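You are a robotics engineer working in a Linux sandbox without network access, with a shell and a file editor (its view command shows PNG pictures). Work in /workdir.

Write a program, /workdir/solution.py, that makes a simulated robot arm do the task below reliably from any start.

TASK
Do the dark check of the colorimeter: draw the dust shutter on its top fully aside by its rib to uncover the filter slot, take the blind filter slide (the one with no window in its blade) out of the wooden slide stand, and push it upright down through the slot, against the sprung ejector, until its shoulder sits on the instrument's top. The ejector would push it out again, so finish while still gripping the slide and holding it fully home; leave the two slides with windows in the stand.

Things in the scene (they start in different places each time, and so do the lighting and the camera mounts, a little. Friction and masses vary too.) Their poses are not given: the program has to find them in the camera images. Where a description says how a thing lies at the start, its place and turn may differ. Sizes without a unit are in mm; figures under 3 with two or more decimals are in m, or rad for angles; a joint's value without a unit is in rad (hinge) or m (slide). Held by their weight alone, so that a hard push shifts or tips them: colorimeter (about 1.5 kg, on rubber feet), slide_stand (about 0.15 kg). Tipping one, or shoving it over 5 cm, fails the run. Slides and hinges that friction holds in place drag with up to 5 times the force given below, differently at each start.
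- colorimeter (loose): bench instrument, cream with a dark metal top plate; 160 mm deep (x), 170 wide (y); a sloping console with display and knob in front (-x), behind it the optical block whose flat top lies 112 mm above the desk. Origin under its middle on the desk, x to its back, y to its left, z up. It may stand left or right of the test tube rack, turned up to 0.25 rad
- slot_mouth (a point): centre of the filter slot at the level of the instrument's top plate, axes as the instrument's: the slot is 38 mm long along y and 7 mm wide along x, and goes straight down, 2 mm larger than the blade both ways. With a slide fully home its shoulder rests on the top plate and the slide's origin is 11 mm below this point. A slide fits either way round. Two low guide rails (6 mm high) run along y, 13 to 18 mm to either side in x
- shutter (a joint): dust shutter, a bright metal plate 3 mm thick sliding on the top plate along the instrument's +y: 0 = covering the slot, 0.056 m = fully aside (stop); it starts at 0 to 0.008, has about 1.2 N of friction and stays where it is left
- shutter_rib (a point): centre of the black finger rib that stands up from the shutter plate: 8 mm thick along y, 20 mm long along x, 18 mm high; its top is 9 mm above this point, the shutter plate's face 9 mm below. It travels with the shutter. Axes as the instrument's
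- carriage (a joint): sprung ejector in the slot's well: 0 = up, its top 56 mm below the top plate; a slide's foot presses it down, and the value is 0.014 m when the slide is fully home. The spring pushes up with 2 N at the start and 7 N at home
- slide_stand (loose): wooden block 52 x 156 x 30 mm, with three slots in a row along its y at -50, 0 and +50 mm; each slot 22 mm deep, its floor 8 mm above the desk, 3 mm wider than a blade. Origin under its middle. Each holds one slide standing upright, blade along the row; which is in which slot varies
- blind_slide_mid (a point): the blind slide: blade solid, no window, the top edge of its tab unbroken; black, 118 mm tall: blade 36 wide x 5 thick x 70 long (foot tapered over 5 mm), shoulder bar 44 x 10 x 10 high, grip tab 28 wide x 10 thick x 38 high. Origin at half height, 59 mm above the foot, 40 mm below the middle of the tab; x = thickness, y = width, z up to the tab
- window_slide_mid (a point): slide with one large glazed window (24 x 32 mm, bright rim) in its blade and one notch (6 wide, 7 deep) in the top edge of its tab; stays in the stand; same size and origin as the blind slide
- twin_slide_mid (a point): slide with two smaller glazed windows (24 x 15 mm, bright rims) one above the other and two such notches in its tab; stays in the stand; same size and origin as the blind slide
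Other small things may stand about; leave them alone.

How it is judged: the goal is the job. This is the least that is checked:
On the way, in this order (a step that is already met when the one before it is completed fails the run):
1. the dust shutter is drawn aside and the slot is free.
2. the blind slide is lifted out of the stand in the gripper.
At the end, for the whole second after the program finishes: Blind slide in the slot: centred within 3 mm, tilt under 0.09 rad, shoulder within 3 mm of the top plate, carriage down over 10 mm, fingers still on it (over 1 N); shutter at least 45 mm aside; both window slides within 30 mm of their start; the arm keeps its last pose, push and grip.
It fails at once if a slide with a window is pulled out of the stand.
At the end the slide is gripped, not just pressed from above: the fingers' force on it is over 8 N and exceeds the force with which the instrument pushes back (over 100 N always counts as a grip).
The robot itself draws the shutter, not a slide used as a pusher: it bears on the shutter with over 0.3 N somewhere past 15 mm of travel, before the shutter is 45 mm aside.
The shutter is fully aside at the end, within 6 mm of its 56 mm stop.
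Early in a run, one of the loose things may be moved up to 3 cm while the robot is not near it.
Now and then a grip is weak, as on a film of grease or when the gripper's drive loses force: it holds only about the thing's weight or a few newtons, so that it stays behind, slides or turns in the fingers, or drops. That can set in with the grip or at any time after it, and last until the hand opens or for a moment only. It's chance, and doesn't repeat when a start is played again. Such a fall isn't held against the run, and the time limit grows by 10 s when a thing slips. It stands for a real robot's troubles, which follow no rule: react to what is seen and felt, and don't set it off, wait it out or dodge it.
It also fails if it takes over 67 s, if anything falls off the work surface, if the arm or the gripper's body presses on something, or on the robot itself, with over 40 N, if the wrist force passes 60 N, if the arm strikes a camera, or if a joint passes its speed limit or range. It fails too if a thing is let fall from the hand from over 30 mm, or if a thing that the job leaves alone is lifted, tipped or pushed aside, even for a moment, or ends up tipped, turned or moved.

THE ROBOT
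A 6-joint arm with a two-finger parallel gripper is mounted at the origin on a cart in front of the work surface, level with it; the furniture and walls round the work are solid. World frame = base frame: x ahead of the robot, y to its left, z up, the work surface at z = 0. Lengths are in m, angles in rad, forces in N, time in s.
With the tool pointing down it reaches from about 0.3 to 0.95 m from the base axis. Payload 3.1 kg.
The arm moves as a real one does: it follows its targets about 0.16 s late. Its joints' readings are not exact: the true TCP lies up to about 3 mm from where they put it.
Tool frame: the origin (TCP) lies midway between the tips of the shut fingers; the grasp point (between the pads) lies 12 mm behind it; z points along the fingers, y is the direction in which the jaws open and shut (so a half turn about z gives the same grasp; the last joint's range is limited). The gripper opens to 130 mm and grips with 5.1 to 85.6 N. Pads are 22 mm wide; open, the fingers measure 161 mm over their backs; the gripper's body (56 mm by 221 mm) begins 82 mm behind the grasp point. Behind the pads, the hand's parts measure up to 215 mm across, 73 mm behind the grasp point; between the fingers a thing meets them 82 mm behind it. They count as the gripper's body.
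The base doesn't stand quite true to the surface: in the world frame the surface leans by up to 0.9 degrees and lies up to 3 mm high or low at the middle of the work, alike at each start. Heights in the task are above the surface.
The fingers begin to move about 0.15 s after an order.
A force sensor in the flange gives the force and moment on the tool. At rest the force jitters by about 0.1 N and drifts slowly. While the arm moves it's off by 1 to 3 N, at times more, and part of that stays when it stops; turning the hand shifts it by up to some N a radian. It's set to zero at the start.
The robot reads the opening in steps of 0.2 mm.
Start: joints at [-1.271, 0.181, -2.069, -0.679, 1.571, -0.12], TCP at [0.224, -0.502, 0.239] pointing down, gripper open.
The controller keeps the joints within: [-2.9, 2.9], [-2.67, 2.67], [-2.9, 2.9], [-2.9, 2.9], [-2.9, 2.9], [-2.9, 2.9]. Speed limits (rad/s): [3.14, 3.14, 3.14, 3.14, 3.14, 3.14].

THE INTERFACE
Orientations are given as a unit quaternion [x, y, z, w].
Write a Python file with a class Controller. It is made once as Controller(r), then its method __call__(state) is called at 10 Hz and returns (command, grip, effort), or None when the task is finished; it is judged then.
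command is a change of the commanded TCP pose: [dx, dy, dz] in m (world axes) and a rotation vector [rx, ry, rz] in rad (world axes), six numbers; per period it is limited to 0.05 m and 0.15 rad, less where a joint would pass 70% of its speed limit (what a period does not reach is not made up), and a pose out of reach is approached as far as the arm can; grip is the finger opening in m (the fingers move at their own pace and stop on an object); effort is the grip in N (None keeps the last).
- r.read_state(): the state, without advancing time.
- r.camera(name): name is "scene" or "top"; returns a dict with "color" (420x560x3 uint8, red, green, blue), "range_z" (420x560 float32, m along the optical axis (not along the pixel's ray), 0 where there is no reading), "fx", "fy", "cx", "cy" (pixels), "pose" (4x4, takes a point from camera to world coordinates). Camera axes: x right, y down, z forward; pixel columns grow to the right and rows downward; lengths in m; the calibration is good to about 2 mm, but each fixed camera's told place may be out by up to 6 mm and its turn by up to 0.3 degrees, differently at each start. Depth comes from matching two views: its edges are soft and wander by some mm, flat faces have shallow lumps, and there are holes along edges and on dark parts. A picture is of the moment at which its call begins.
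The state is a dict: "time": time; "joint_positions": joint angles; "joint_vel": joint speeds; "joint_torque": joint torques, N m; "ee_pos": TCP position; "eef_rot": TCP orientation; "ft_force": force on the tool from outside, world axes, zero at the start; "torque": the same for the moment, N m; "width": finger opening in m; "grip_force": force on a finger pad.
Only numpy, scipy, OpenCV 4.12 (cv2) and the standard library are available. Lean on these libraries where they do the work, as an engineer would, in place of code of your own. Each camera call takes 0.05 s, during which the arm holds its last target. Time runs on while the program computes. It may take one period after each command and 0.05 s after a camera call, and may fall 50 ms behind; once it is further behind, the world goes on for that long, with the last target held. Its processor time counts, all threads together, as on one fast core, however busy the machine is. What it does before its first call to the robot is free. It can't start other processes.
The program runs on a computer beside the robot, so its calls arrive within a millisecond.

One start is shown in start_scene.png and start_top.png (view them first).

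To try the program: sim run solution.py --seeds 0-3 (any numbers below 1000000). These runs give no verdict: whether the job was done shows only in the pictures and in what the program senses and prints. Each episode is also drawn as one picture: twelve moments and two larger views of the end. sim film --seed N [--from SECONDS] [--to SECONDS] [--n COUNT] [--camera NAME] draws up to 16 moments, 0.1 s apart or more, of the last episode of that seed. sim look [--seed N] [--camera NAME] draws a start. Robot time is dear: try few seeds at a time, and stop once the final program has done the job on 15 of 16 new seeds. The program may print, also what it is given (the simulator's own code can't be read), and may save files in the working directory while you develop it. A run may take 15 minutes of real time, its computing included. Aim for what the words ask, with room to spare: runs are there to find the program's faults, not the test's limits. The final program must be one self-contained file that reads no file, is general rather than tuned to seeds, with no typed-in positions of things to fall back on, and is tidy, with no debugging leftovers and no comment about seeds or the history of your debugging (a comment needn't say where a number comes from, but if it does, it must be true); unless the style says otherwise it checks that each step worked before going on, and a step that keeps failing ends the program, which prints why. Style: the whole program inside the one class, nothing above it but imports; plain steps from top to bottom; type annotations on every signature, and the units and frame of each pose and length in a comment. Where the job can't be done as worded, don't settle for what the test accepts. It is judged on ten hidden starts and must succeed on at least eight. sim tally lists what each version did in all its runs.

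View /workdir/start_scene.png

View /workdir/start_top.png

```bash
cd /workdir; ls -la; sim --help; sim run --help; sim look --help; sim film --help; nproc; python3 -c "import matplotlib; print(1)"
```

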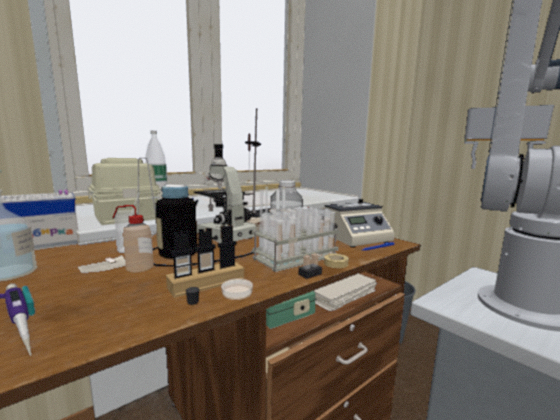

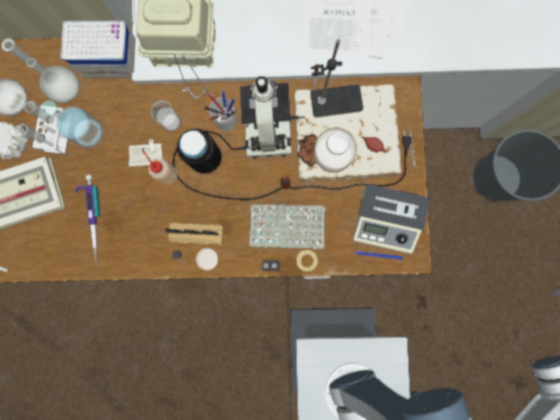

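```text
total 668
drwxr-xr-x  3 agent agent   4096 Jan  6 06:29 .
drwxr-xr-x 23 root  root    4096 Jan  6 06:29 ..
drwxr-xr-x  2 agent agent   4096 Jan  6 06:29 pics
-rw-r--r--  1 agent agent 386064 Jan  1  1970 start_scene.png
-rw-r--r--  1 agent agent 280301 Jan  1  1970 start_top.png
usage: sim [-h] {run,look,film,tally} ...

positional arguments:
  {run,look,film,tally}

options:
  -h, --help            show this help message and exit
usage: sim run [-h] [--seeds SEEDS] [--film] program

positional arguments:
  program

options:
  -h, --help     show this help message and exit
  --seeds SEEDS
  --film
usage: sim look [-h] [--seed SEED] [--camera CAMERA]

options:
  -h, --help       show this help message and exit
  --seed SEED
  --camera CAMERA
usage: sim film [-h] [--seed SEED] [--from START] [--to STOP] [--n N]
                [--camera CAMERA]

options:
  -h, --help       show this help message and exit
  --seed SEED
  --from START
  --to STOP
  --n N
  --camera CAMERA
4
Traceback (most recent call last):
  File "<string>", line 1, in <module>
    import matplotlib; print(1)
    ^^^^^^^^^^^^^^^^^
ModuleNotFoundError: No module named 'matplotlib'
```

```bash
cd /workdir; mkdir -p d; cat > cap.py <<'E'
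import numpy as np, pickle, time, os
class Controller:
    def __init__(s, r):
        s.r=r
    def __call__(s, st):
        d={'st':st,'top':[s.r.camera('top') for i in range(6)],'scene':[s.r.camera('scene') for i in range(6)]}
        n=len(os.listdir('/workdir/d'))
        fn='/workdir/d/c%d.pkl'%time.time_ns()
        pickle.dump(d,open(fn,'wb'))
        print(fn, st)
        for c in('top','scene'):
            print({k:v for k,v in d[c][0].items() if k not in('color','range_z')})
        return None
E
sim run cap.py --seeds 0-5; ls d pics
```

```text
seed 0: ran (1.9 s)
  peaks (forces smoothed over 0.04 s; joint_speed as a share of its limit): {'wrist_N': 0.02, 'joint_speed': 0.0}
  printed:
    /workdir/d/c1799216978048369115.pkl {'time': 0.0, 'joint_positions': array([-1.27260127,  0.18482259, -2.06938717, -0.67675191,  1.56817874,
           -0.12010791]), 'joint_vel': array([ 4.17444238e-04, -3.42558543e-04, -3.37750092e-04,  2.53101945e-05,
           -8.72170122e-04,  8.32063820e-07]), 'joint_torque': array([ 2.92524648e-01, -2.17201627e+01,  1.84848571e+01, -4.46244007e+00,
            4.45035982e-02,  1.98659787e-02]), 'ee_pos': array([ 0.22262352, -0.50211522,  0.23578817]), 'eef_rot': array([ 0.83851067, -0.54487343, -0.0033948 , -0.00113235]), 'ft_force': array([0., 0., 0.]), 'torque': array([-4.40678449e-05, -6.20048656e-04,  3.75073880e-04]), 'grip_force': 0.0, 'width': 0.130368}
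    {'fx': 481.63864282851716, 'fy': 481.63864282851716, 'cx': 277.5329296639853, 'cy': 205.35276687428188, 'pose': array([[ 0.00269122, -0.99499954,  0.09984319,  0.39749619],
           [-0.99999016, -0.00302992, -0.00324083,  0.20777948],
           [ 0.00352714, -0.09983349, -0.99499791,  1.40575263],
           [ 0.        ,  0.        ,  0.        ,  1.        ]])}
    {'fx': 301.4467367149817, 'fy': 301.4467367149817, 'cx': 279.84778942788694, 'cy': 215.21262469606242, 'pose': array([[-0.66152273, -0.16410955,  0.73174841, -0.11289882],
           [-0.74971969,  0.16756181, -0.64019015,  0.70360702],
           [-0.01755177, -0.97210652, -0.23388211,  0.28877683],
           [ 0.        ,  0.        ,  0.        ,  1.        ]])}
seed 1: ran (1.9 s)
  peaks (forces smoothed over 0.04 s; joint_speed as a share of its limit): {'wrist_N': 0.02, 'joint_speed': 0.0}
  printed:
    /workdir/d/c1799216977848712345.pkl {'time': 0.0, 'joint_positions': array([-1.27259912,  0.18482456, -2.06939016, -0.67675404,  1.56817934,
           -0.12010223]), 'joint_vel': array([-0.0003363 ,  0.00018878, -0.00017699,  0.00043359,  0.00122527,
            0.00095189]), 'joint_torque': array([  0.30328257, -21.78521579,  18.50941044,  -4.45507273,
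             0.09932359,   0.04621995]), 'ee_pos': array([ 0.22262448, -0.50211385,  0.23578613]), 'eef_rot': array([ 0.8385097 , -0.5448749 , -0.00339569, -0.00113347]), 'ft_force': array([0., 0., 0.]), 'torque': array([0.00718672, 0.00479087, 0.00270803]), 'grip_force': 0.0, 'width': 0.130368}
    {'fx': 481.63864282851716, 'fy': 481.63864282851716, 'cx': 277.5329296639853, 'cy': 205.35276687428188, 'pose': array([[-0.01917551, -0.99697526,  0.07531687,  0.39721692],
           [-0.99979271,  0.01860495, -0.00826998,  0.19708125],
           [ 0.0068437 , -0.07545984, -0.99712536,  1.40129025],
           [ 0.        ,  0.        ,  0.        ,  1.        ]])}
    {'fx': 301.4467367149817, 'fy': 301.4467367149817, 'cx': 279.84778942788694, 'cy': 215.21262469606242, 'pose': array([[-0.63281282, -0.18911555,  0.75085501, -0.09669604],
           [-0.7742954 ,  0.14977453, -0.61484488,  0.72199621],
           [ 0.00381777, -0.9704653 , -0.24121054,  0.29121372],
           [ 0.        ,  0.        ,  0.        ,  1.        ]])}
seed 2: ran (1.9 s)
  peaks (forces smoothed over 0.04 s; joint_speed as a share of its limit): {'wrist_N': 0.02, 'joint_speed': 0.0}
  printed:
    /workdir/d/c1799216982264341429.pkl {'time': 0.0, 'joint_positions': array([-1.27259624,  0.18482463, -2.06938878, -0.67675211,  1.56817701,
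           -0.12010051]), 'joint_vel': array([-0.00047223, -0.00049175,  0.00144692,  0.00087222,  0.00069712,
           -0.00080063]), 'joint_torque': array([  0.29270286, -21.82894521,  18.48291841,  -4.46342905,
             0.04900505,  -0.03571288]), 'ee_pos': array([ 0.22262544, -0.50211354,  0.23578636]), 'eef_rot': array([ 0.83851002, -0.54487441, -0.00339668, -0.00113277]), 'ft_force': array([0., 0., 0.]), 'torque': array([-0.00011032,  0.00104407,  0.00078733]), 'grip_force': 0.0, 'width': 0.130368}
    {'fx': 481.63864282851716, 'fy': 481.63864282851716, 'cx': 277.5329296639853, 'cy': 205.35276687428188, 'pose': array([[-2.93633848e-02, -9.94901572e-01,  9.64813688e-02,
             3.83848191e-01],
           [-9.99560867e-01,  2.96106825e-02,  1.13207573e-03,
             1.89606124e-01],
           [-3.98318311e-03, -9.64057590e-02, -9.95334147e-01,
             1.43034015e+00],
           [ 0.00000000e+00,  0.00000000e+00,  0.00000000e+00,
             1.00000000e+00]])}
    {'fx': 301.4467367149817, 'fy': 301.4467367149817, 'cx': 279.84778942788694, 'cy': 215.21262469606242, 'pose': array([[-0.64455896, -0.19610315,  0.7389772 , -0.1174568 ],
           [-0.76447547,  0.1514014 , -0.62662179,  0.70332176],
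           [ 0.01100033, -0.96882463, -0.24750318,  0.29742671],
           [ 0.        ,  0.        ,  0.        ,  1.        ]])}
seed 3: ran (1.9 s)
  peaks (forces smoothed over 0.04 s; joint_speed as a share of its limit): {'wrist_N': 0.02, 'joint_speed': 0.0}
  printed:
    /workdir/d/c1799216977259776535.pkl {'time': 0.0, 'joint_positions': array([-1.27259831,  0.18482425, -2.06939092, -0.67675235,  1.56818223,
           -0.12010336]), 'joint_vel': array([-0.00065173,  0.00054124,  0.00087307,  0.00108919, -0.00017865,
           -0.00054467]), 'joint_torque': array([ 2.51181653e-01, -2.19024150e+01,  1.84717421e+01, -4.40777246e+00,
            7.24150834e-02, -7.09195625e-03]), 'ee_pos': array([ 0.22262534, -0.50211273,  0.23578563]), 'eef_rot': array([ 0.83851023, -0.54487409, -0.00339558, -0.00113527]), 'ft_force': array([0., 0., 0.]), 'torque': array([-0.0056577 ,  0.00088615,  0.00431301]), 'grip_force': 0.0, 'width': 0.130368}
    {'fx': 481.63864282851716, 'fy': 481.63864282851716, 'cx': 277.5329296639853, 'cy': 205.35276687428188, 'pose': array([[-1.25042889e-02, -9.96481739e-01,  8.28721050e-02,
             3.99034259e-01],
           [-9.99919934e-01,  1.26221255e-02,  8.98128735e-04,
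             1.89171163e-01],
           [-1.94099099e-03, -8.28542393e-02, -9.96559786e-01,
             1.42506895e+00],
           [ 0.00000000e+00,  0.00000000e+00,  0.00000000e+00,
             1.00000000e+00]])}
    {'fx': 301.4467367149817, 'fy': 301.4467367149817, 'cx': 279.84778942788694, 'cy': 215.21262469606242, 'pose': array([[-0.63082568, -0.20185872,  0.74920759, -0.10785177],
           [-0.7752415 ,  0.12345937, -0.61948237,  0.71500506],
           [ 0.03255123, -0.9716022 , -0.2343706 ,  0.30155191],
           [ 0.        ,  0.        ,  0.        ,  1.        ]])}
seed 4: ran (1.9 s)
  peaks (forces smoothed over 0.04 s; joint_speed as a share of its limit): {'wrist_N': 0.02, 'joint_speed': 0.0}
  printed:
    /workdir/d/c1799216990486555117.pkl {'time': 0.0, 'joint_positions': array([-1.27259862,  0.18482465, -2.06938938, -0.67675063,  1.56817979,
           -0.12010351]), 'joint_vel': array([-2.46734961e-04,  2.54743962e-04,  4.43752475e-04, -7.58229469e-06,
           -4.66405881e-04,  2.60107806e-04]), 'joint_torque': array([ 2.84051209e-01, -2.18674366e+01,  1.84715199e+01, -4.44375594e+00,
            4.63896457e-03, -2.71249638e-02]), 'ee_pos': array([ 0.2226247 , -0.50211325,  0.23578579]), 'eef_rot': array([ 0.83851019, -0.54487415, -0.00339659, -0.00113452]), 'ft_force': array([0., 0., 0.]), 'torque': array([ 0.00100363, -0.00187713,  0.00878403]), 'grip_force': 0.0, 'width': 0.130368}
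    {'fx': 481.63864282851716, 'fy': 481.63864282851716, 'cx': 277.5329296639853, 'cy': 205.35276687428188, 'pose': array([[-0.03222446, -0.99415835,  0.10300855,  0.39905802],
           [-0.99946223,  0.03142637, -0.00936177,  0.19627318],
           [ 0.0060699 , -0.10325483, -0.99463641,  1.39779503],
           [ 0.        ,  0.        ,  0.        ,  1.        ]])}
    {'fx': 301.4467367149817, 'fy': 301.4467367149817, 'cx': 279.84778942788694, 'cy': 215.21262469606242, 'pose': array([[-0.64933363, -0.2106417 ,  0.73075023, -0.10174939],
           [-0.7602968 ,  0.15739083, -0.63021973,  0.72648642],
           [ 0.01773717, -0.96480993, -0.26234937,  0.31267298],
           [ 0.        ,  0.        ,  0.        ,  1.        ]])}
seed 5: ran (1.9 s)
  peaks (forces smoothed over 0.04 s; joint_speed as a share of its limit): {'wrist_N': 0.02, 'joint_speed': 0.0}
  printed:
    /workdir/d/c1799216990633343079.pkl {'time': 0.0, 'joint_positions': array([-1.27259815,  0.18482237, -2.06938994, -0.67675562,  1.5681802 ,
           -0.1201062 ]), 'joint_vel': array([ 1.68570771e-04,  1.14697578e-03,  2.22388203e-04, -4.93893520e-04,
            3.72604203e-04, -1.63056141e-05]), 'joint_torque': array([ 2.88958269e-01, -2.19583598e+01,  1.84218307e+01, -4.42089065e+00,
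           -8.67587814e-03,  2.31184359e-02]), 'ee_pos': array([ 0.22262532, -0.50211405,  0.23578771]), 'eef_rot': array([ 0.83851105, -0.54487284, -0.00339389, -0.00113253]), 'ft_force': array([0., 0., 0.]), 'torque': array([-0.00845367, -0.00297325, -0.00072122]), 'grip_force': 0.0, 'width': 0.130368}
    {'fx': 481.63864282851716, 'fy': 481.63864282851716, 'cx': 277.5329296639853, 'cy': 205.35276687428188, 'pose': array([[-0.02018779, -0.99381636,  0.10918562,  0.3728379 ],
           [-0.99978977,  0.01967505, -0.00577141,  0.19589271],
           [ 0.00358749, -0.10927918, -0.99400462,  1.42952282],
           [ 0.        ,  0.        ,  0.        ,  1.        ]])}
    {'fx': 301.4467367149817, 'fy': 301.4467367149817, 'cx': 279.84778942788694, 'cy': 215.21262469606242, 'pose': array([[-0.63322117, -0.15638524,  0.758007  , -0.10785772],
           [-0.77396863,  0.13031691, -0.61966932,  0.73164316],
           [-0.001874  , -0.97906137, -0.20355669,  0.29115331],
           [ 0.        ,  0.        ,  0.        ,  1.        ]])}
6 run
d:
c1799216977259776535.pkl
c1799216977848712345.pkl
c1799216978048369115.pkl
c1799216982264341429.pkl
c1799216990486555117.pkl
c1799216990633343079.pkl

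pics:
```

```bash
cd /workdir; cd d; mv c1799216978048369115.pkl s0.pkl; mv c1799216977848712345.pkl s1.pkl; mv c1799216982264341429.pkl s2.pkl; mv c1799216977259776535.pkl s3.pkl; mv c1799216990486555117.pkl s4.pkl; mv c1799216990633343079.pkl s5.pkl; cd ..
cat > v.py <<'E'
import pickle,numpy as np,cv2
T=[];S=[]
for i in range(6):
    d=pickle.load(open(f'd/s{i}.pkl','rb'))
    t=np.mean([c['color'] for c in d['top']],0).astype(np.uint8)[...,::-1]
    s=np.mean([c['color'] for c in d['scene']],0).astype(np.uint8)[...,::-1]
    T.append(cv2.resize(t[140:300,110:450],None,fx=2.6,fy=2.6,interpolation=cv2.INTER_CUBIC))
    S.append(cv2.resize(s[170:330,110:450],None,fx=2.6,fy=2.6,interpolation=cv2.INTER_CUBIC))
cv2.imwrite('a.png',np.vstack([np.hstack([a,b]) for a,b in zip(T[:3],S[:3])]))
cv2.imwrite('b.png',np.vstack([np.hstack([a,b]) for a,b in zip(T[3:],S[3:])]))
E
python3 v.py
```

View /workdir/a.png

View /workdir/b.png

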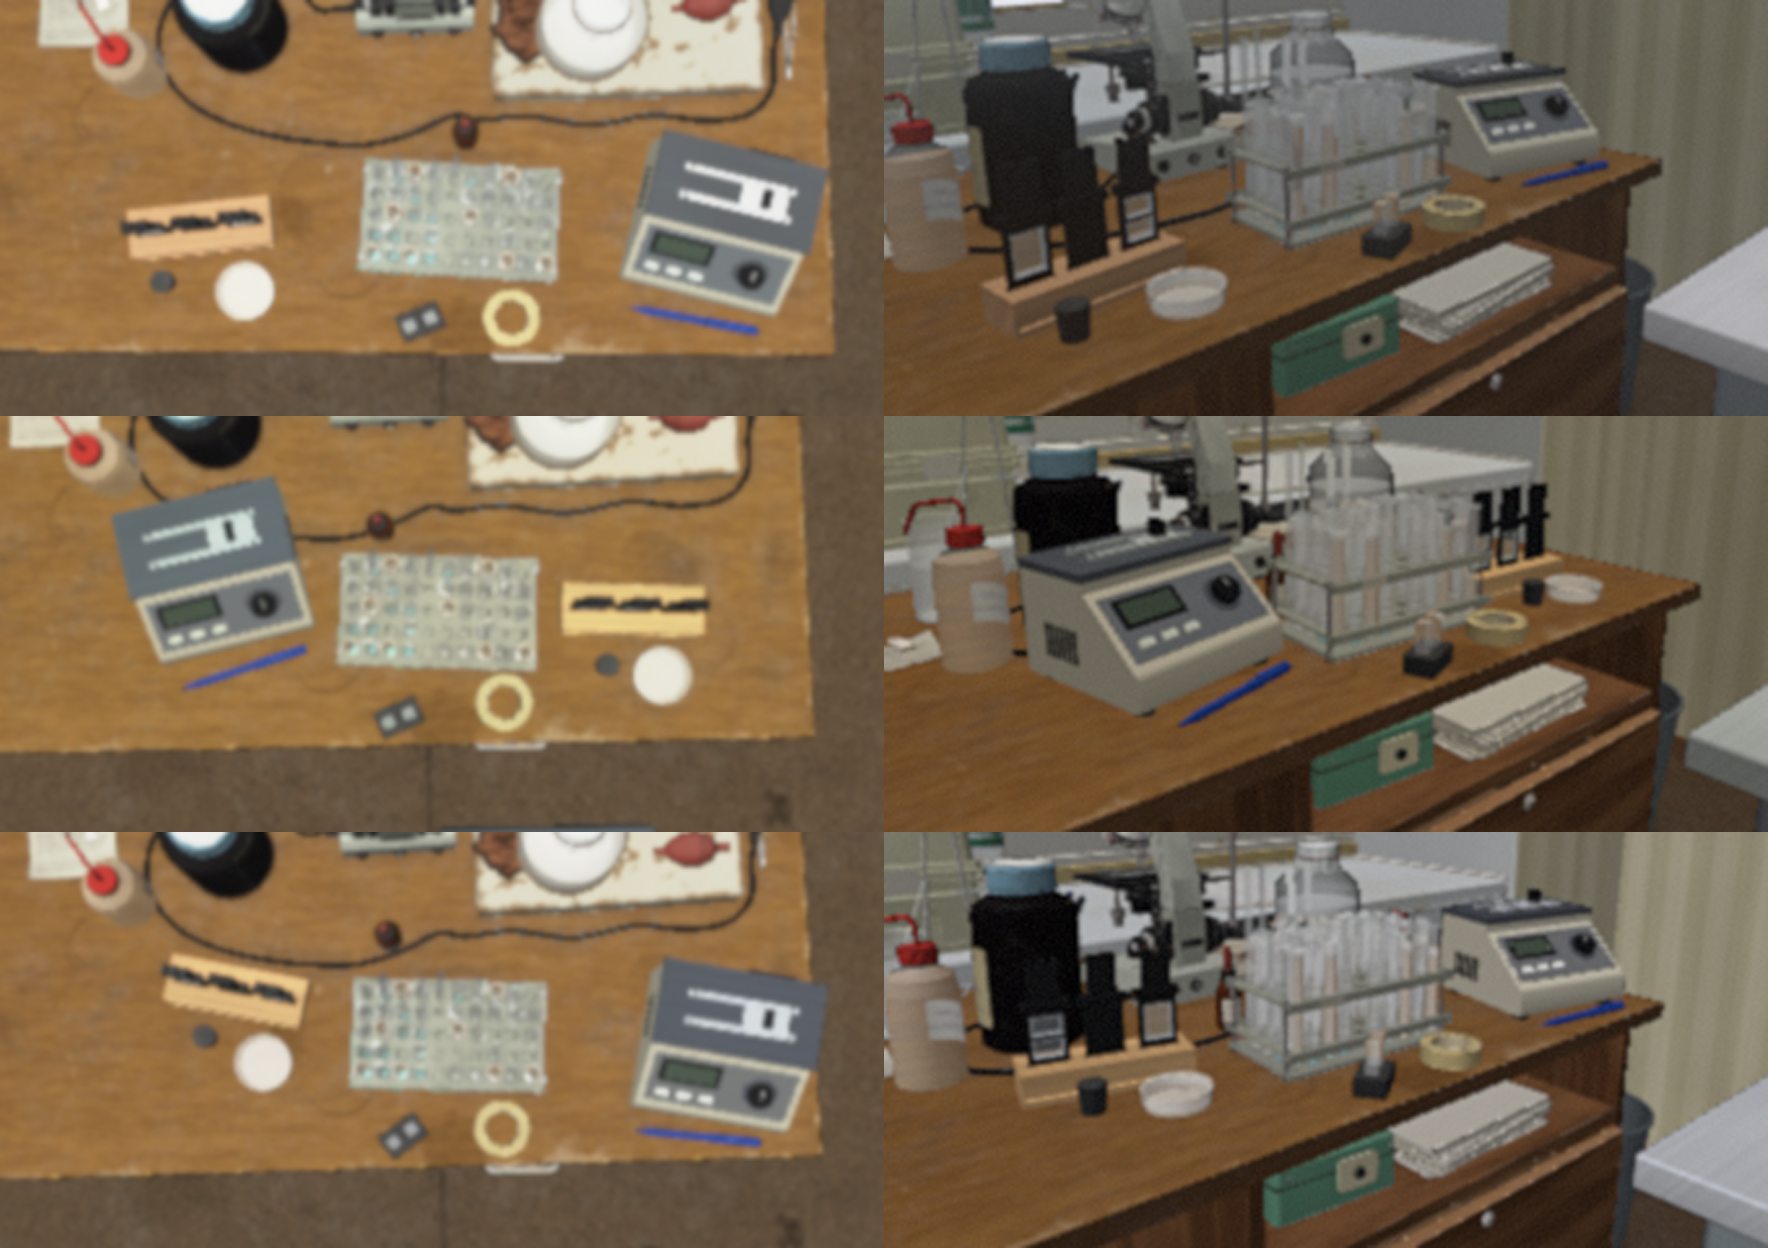

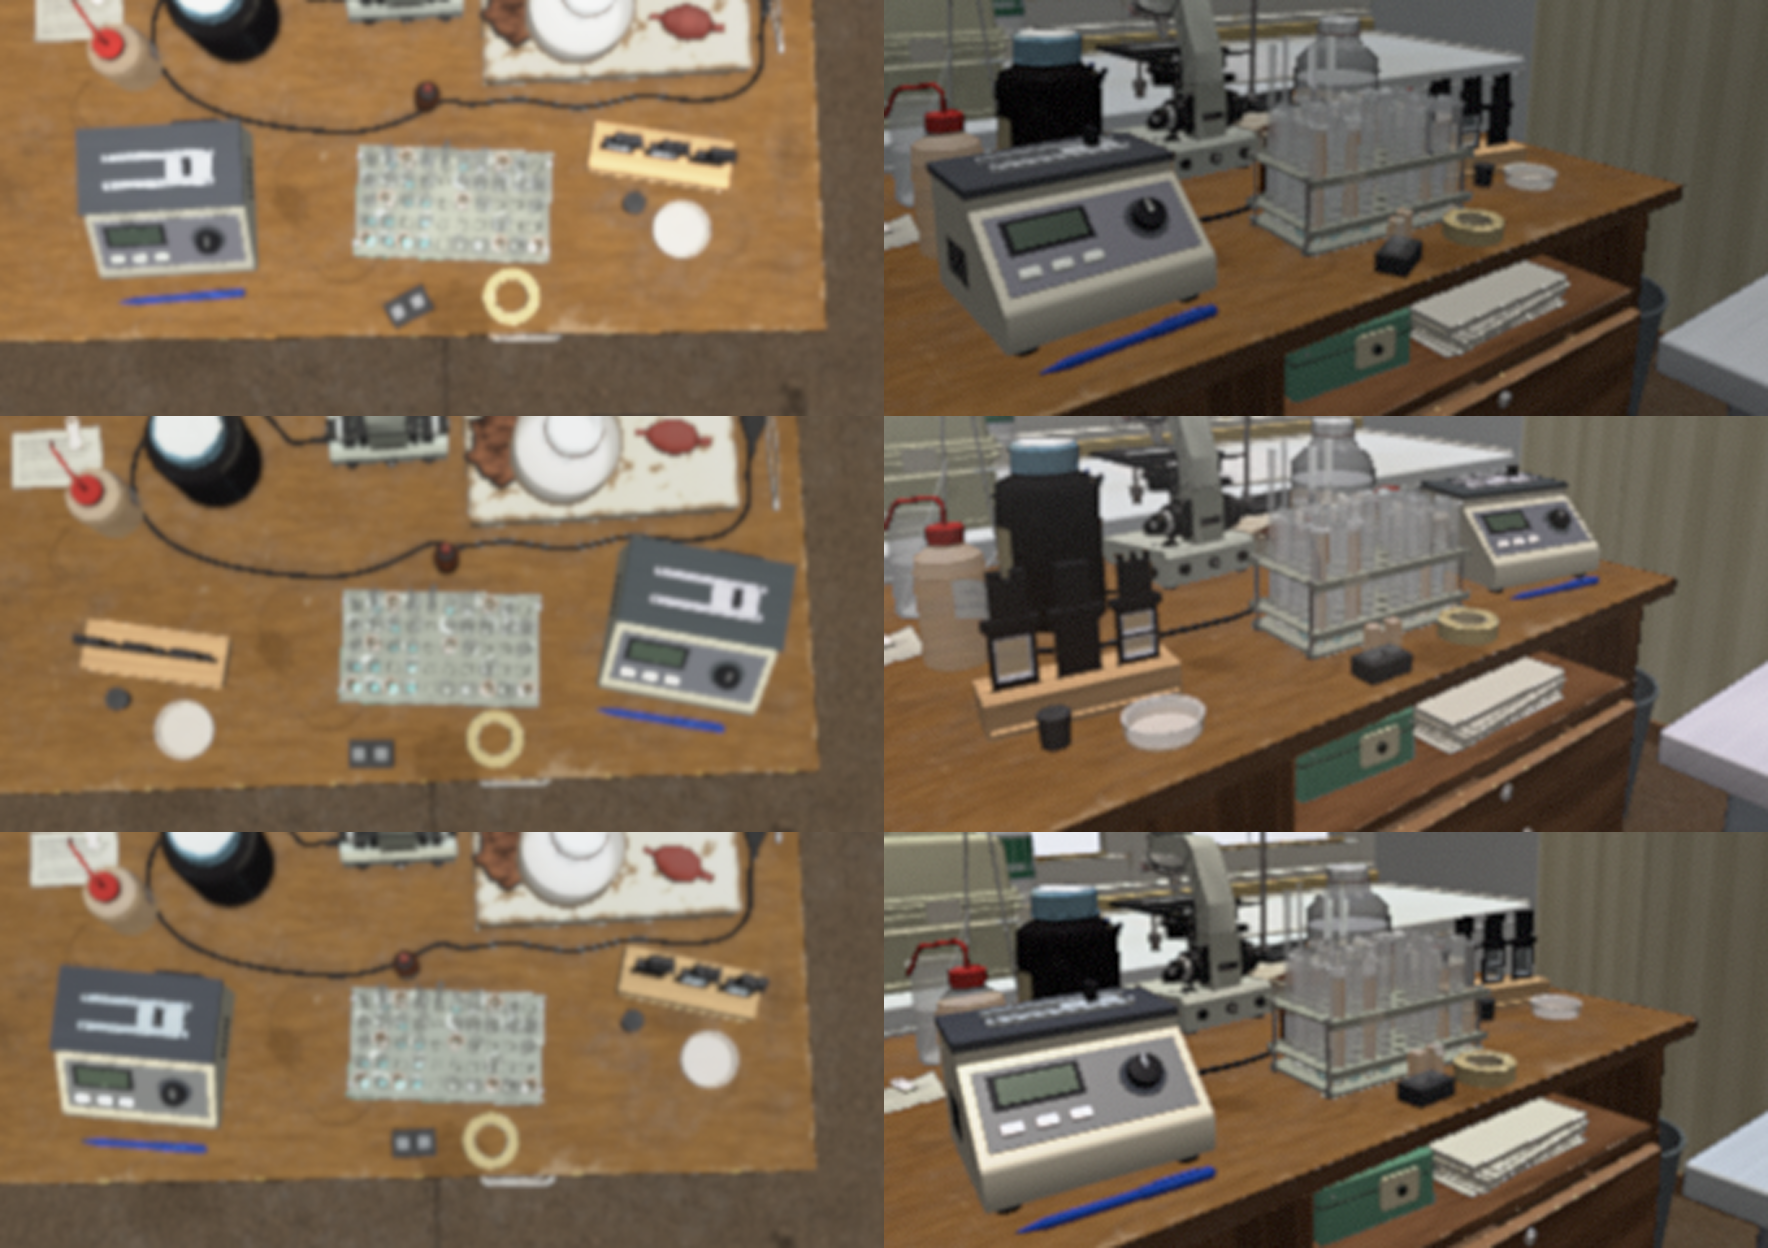

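```bash
cd /workdir; cat > v2.py <<'E'
import pickle,numpy as np,cv2
tp=[(185,227),(355,212),(200,201),(365,200),(168,231),(377,198)]
sp=[(187,255),(350,218),(195,240),(337,217),(182,248),(345,218)]
rows=[]
for i in range(6):
    d=pickle.load(open(f'd/s{i}.pkl','rb'))
    r=[]
    for cam,(u,v),h,z in (('top',tp[i],(20,36),8),('scene',sp[i],(32,45) if i%2==0 else (20,28),5 if i%2==0 else 8)):
        t=np.mean([c['color'] for c in d[cam]],0)[...,::-1]
        t=(255*(t/255)**0.6).astype(np.uint8)
        r.append(cv2.resize(t[v-h[0]:v+h[0],u-h[1]:u+h[1]],(576 if cam=='top' else 448,320),interpolation=cv2.INTER_NEAREST))
        D=d[cam][0]['range_z'][v-h[0]:v+h[0],u-h[1]:u+h[1]]
        m=np.median(D[D>0])
        c=cv2.applyColorMap(np.clip((D-m+.15)/.3*255,0,255).astype(np.uint8),cv2.COLORMAP_JET);c[D==0]=0
        r.append(cv2.resize(c,(576 if cam=='top' else 448,320),interpolation=cv2.INTER_NEAREST))
    rows.append(np.hstack(r))
cv2.imwrite('a.png',np.vstack(rows[0::2]))
cv2.imwrite('b.png',np.vstack(rows[1::2]))
d=pickle.load(open(f'd/s0.pkl','rb'))
for cam in('top','scene'):
  print(np.std([c['color'] for c in d[cam]],0).mean(), np.median(np.std([c['range_z'] for c in d[cam]],0)))
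E
python3 v2.py
```

View /workdir/a.png

View /workdir/b.png

```text
0.5085389859962801 0.0038619996
2.360579586572934 0.002312644
```

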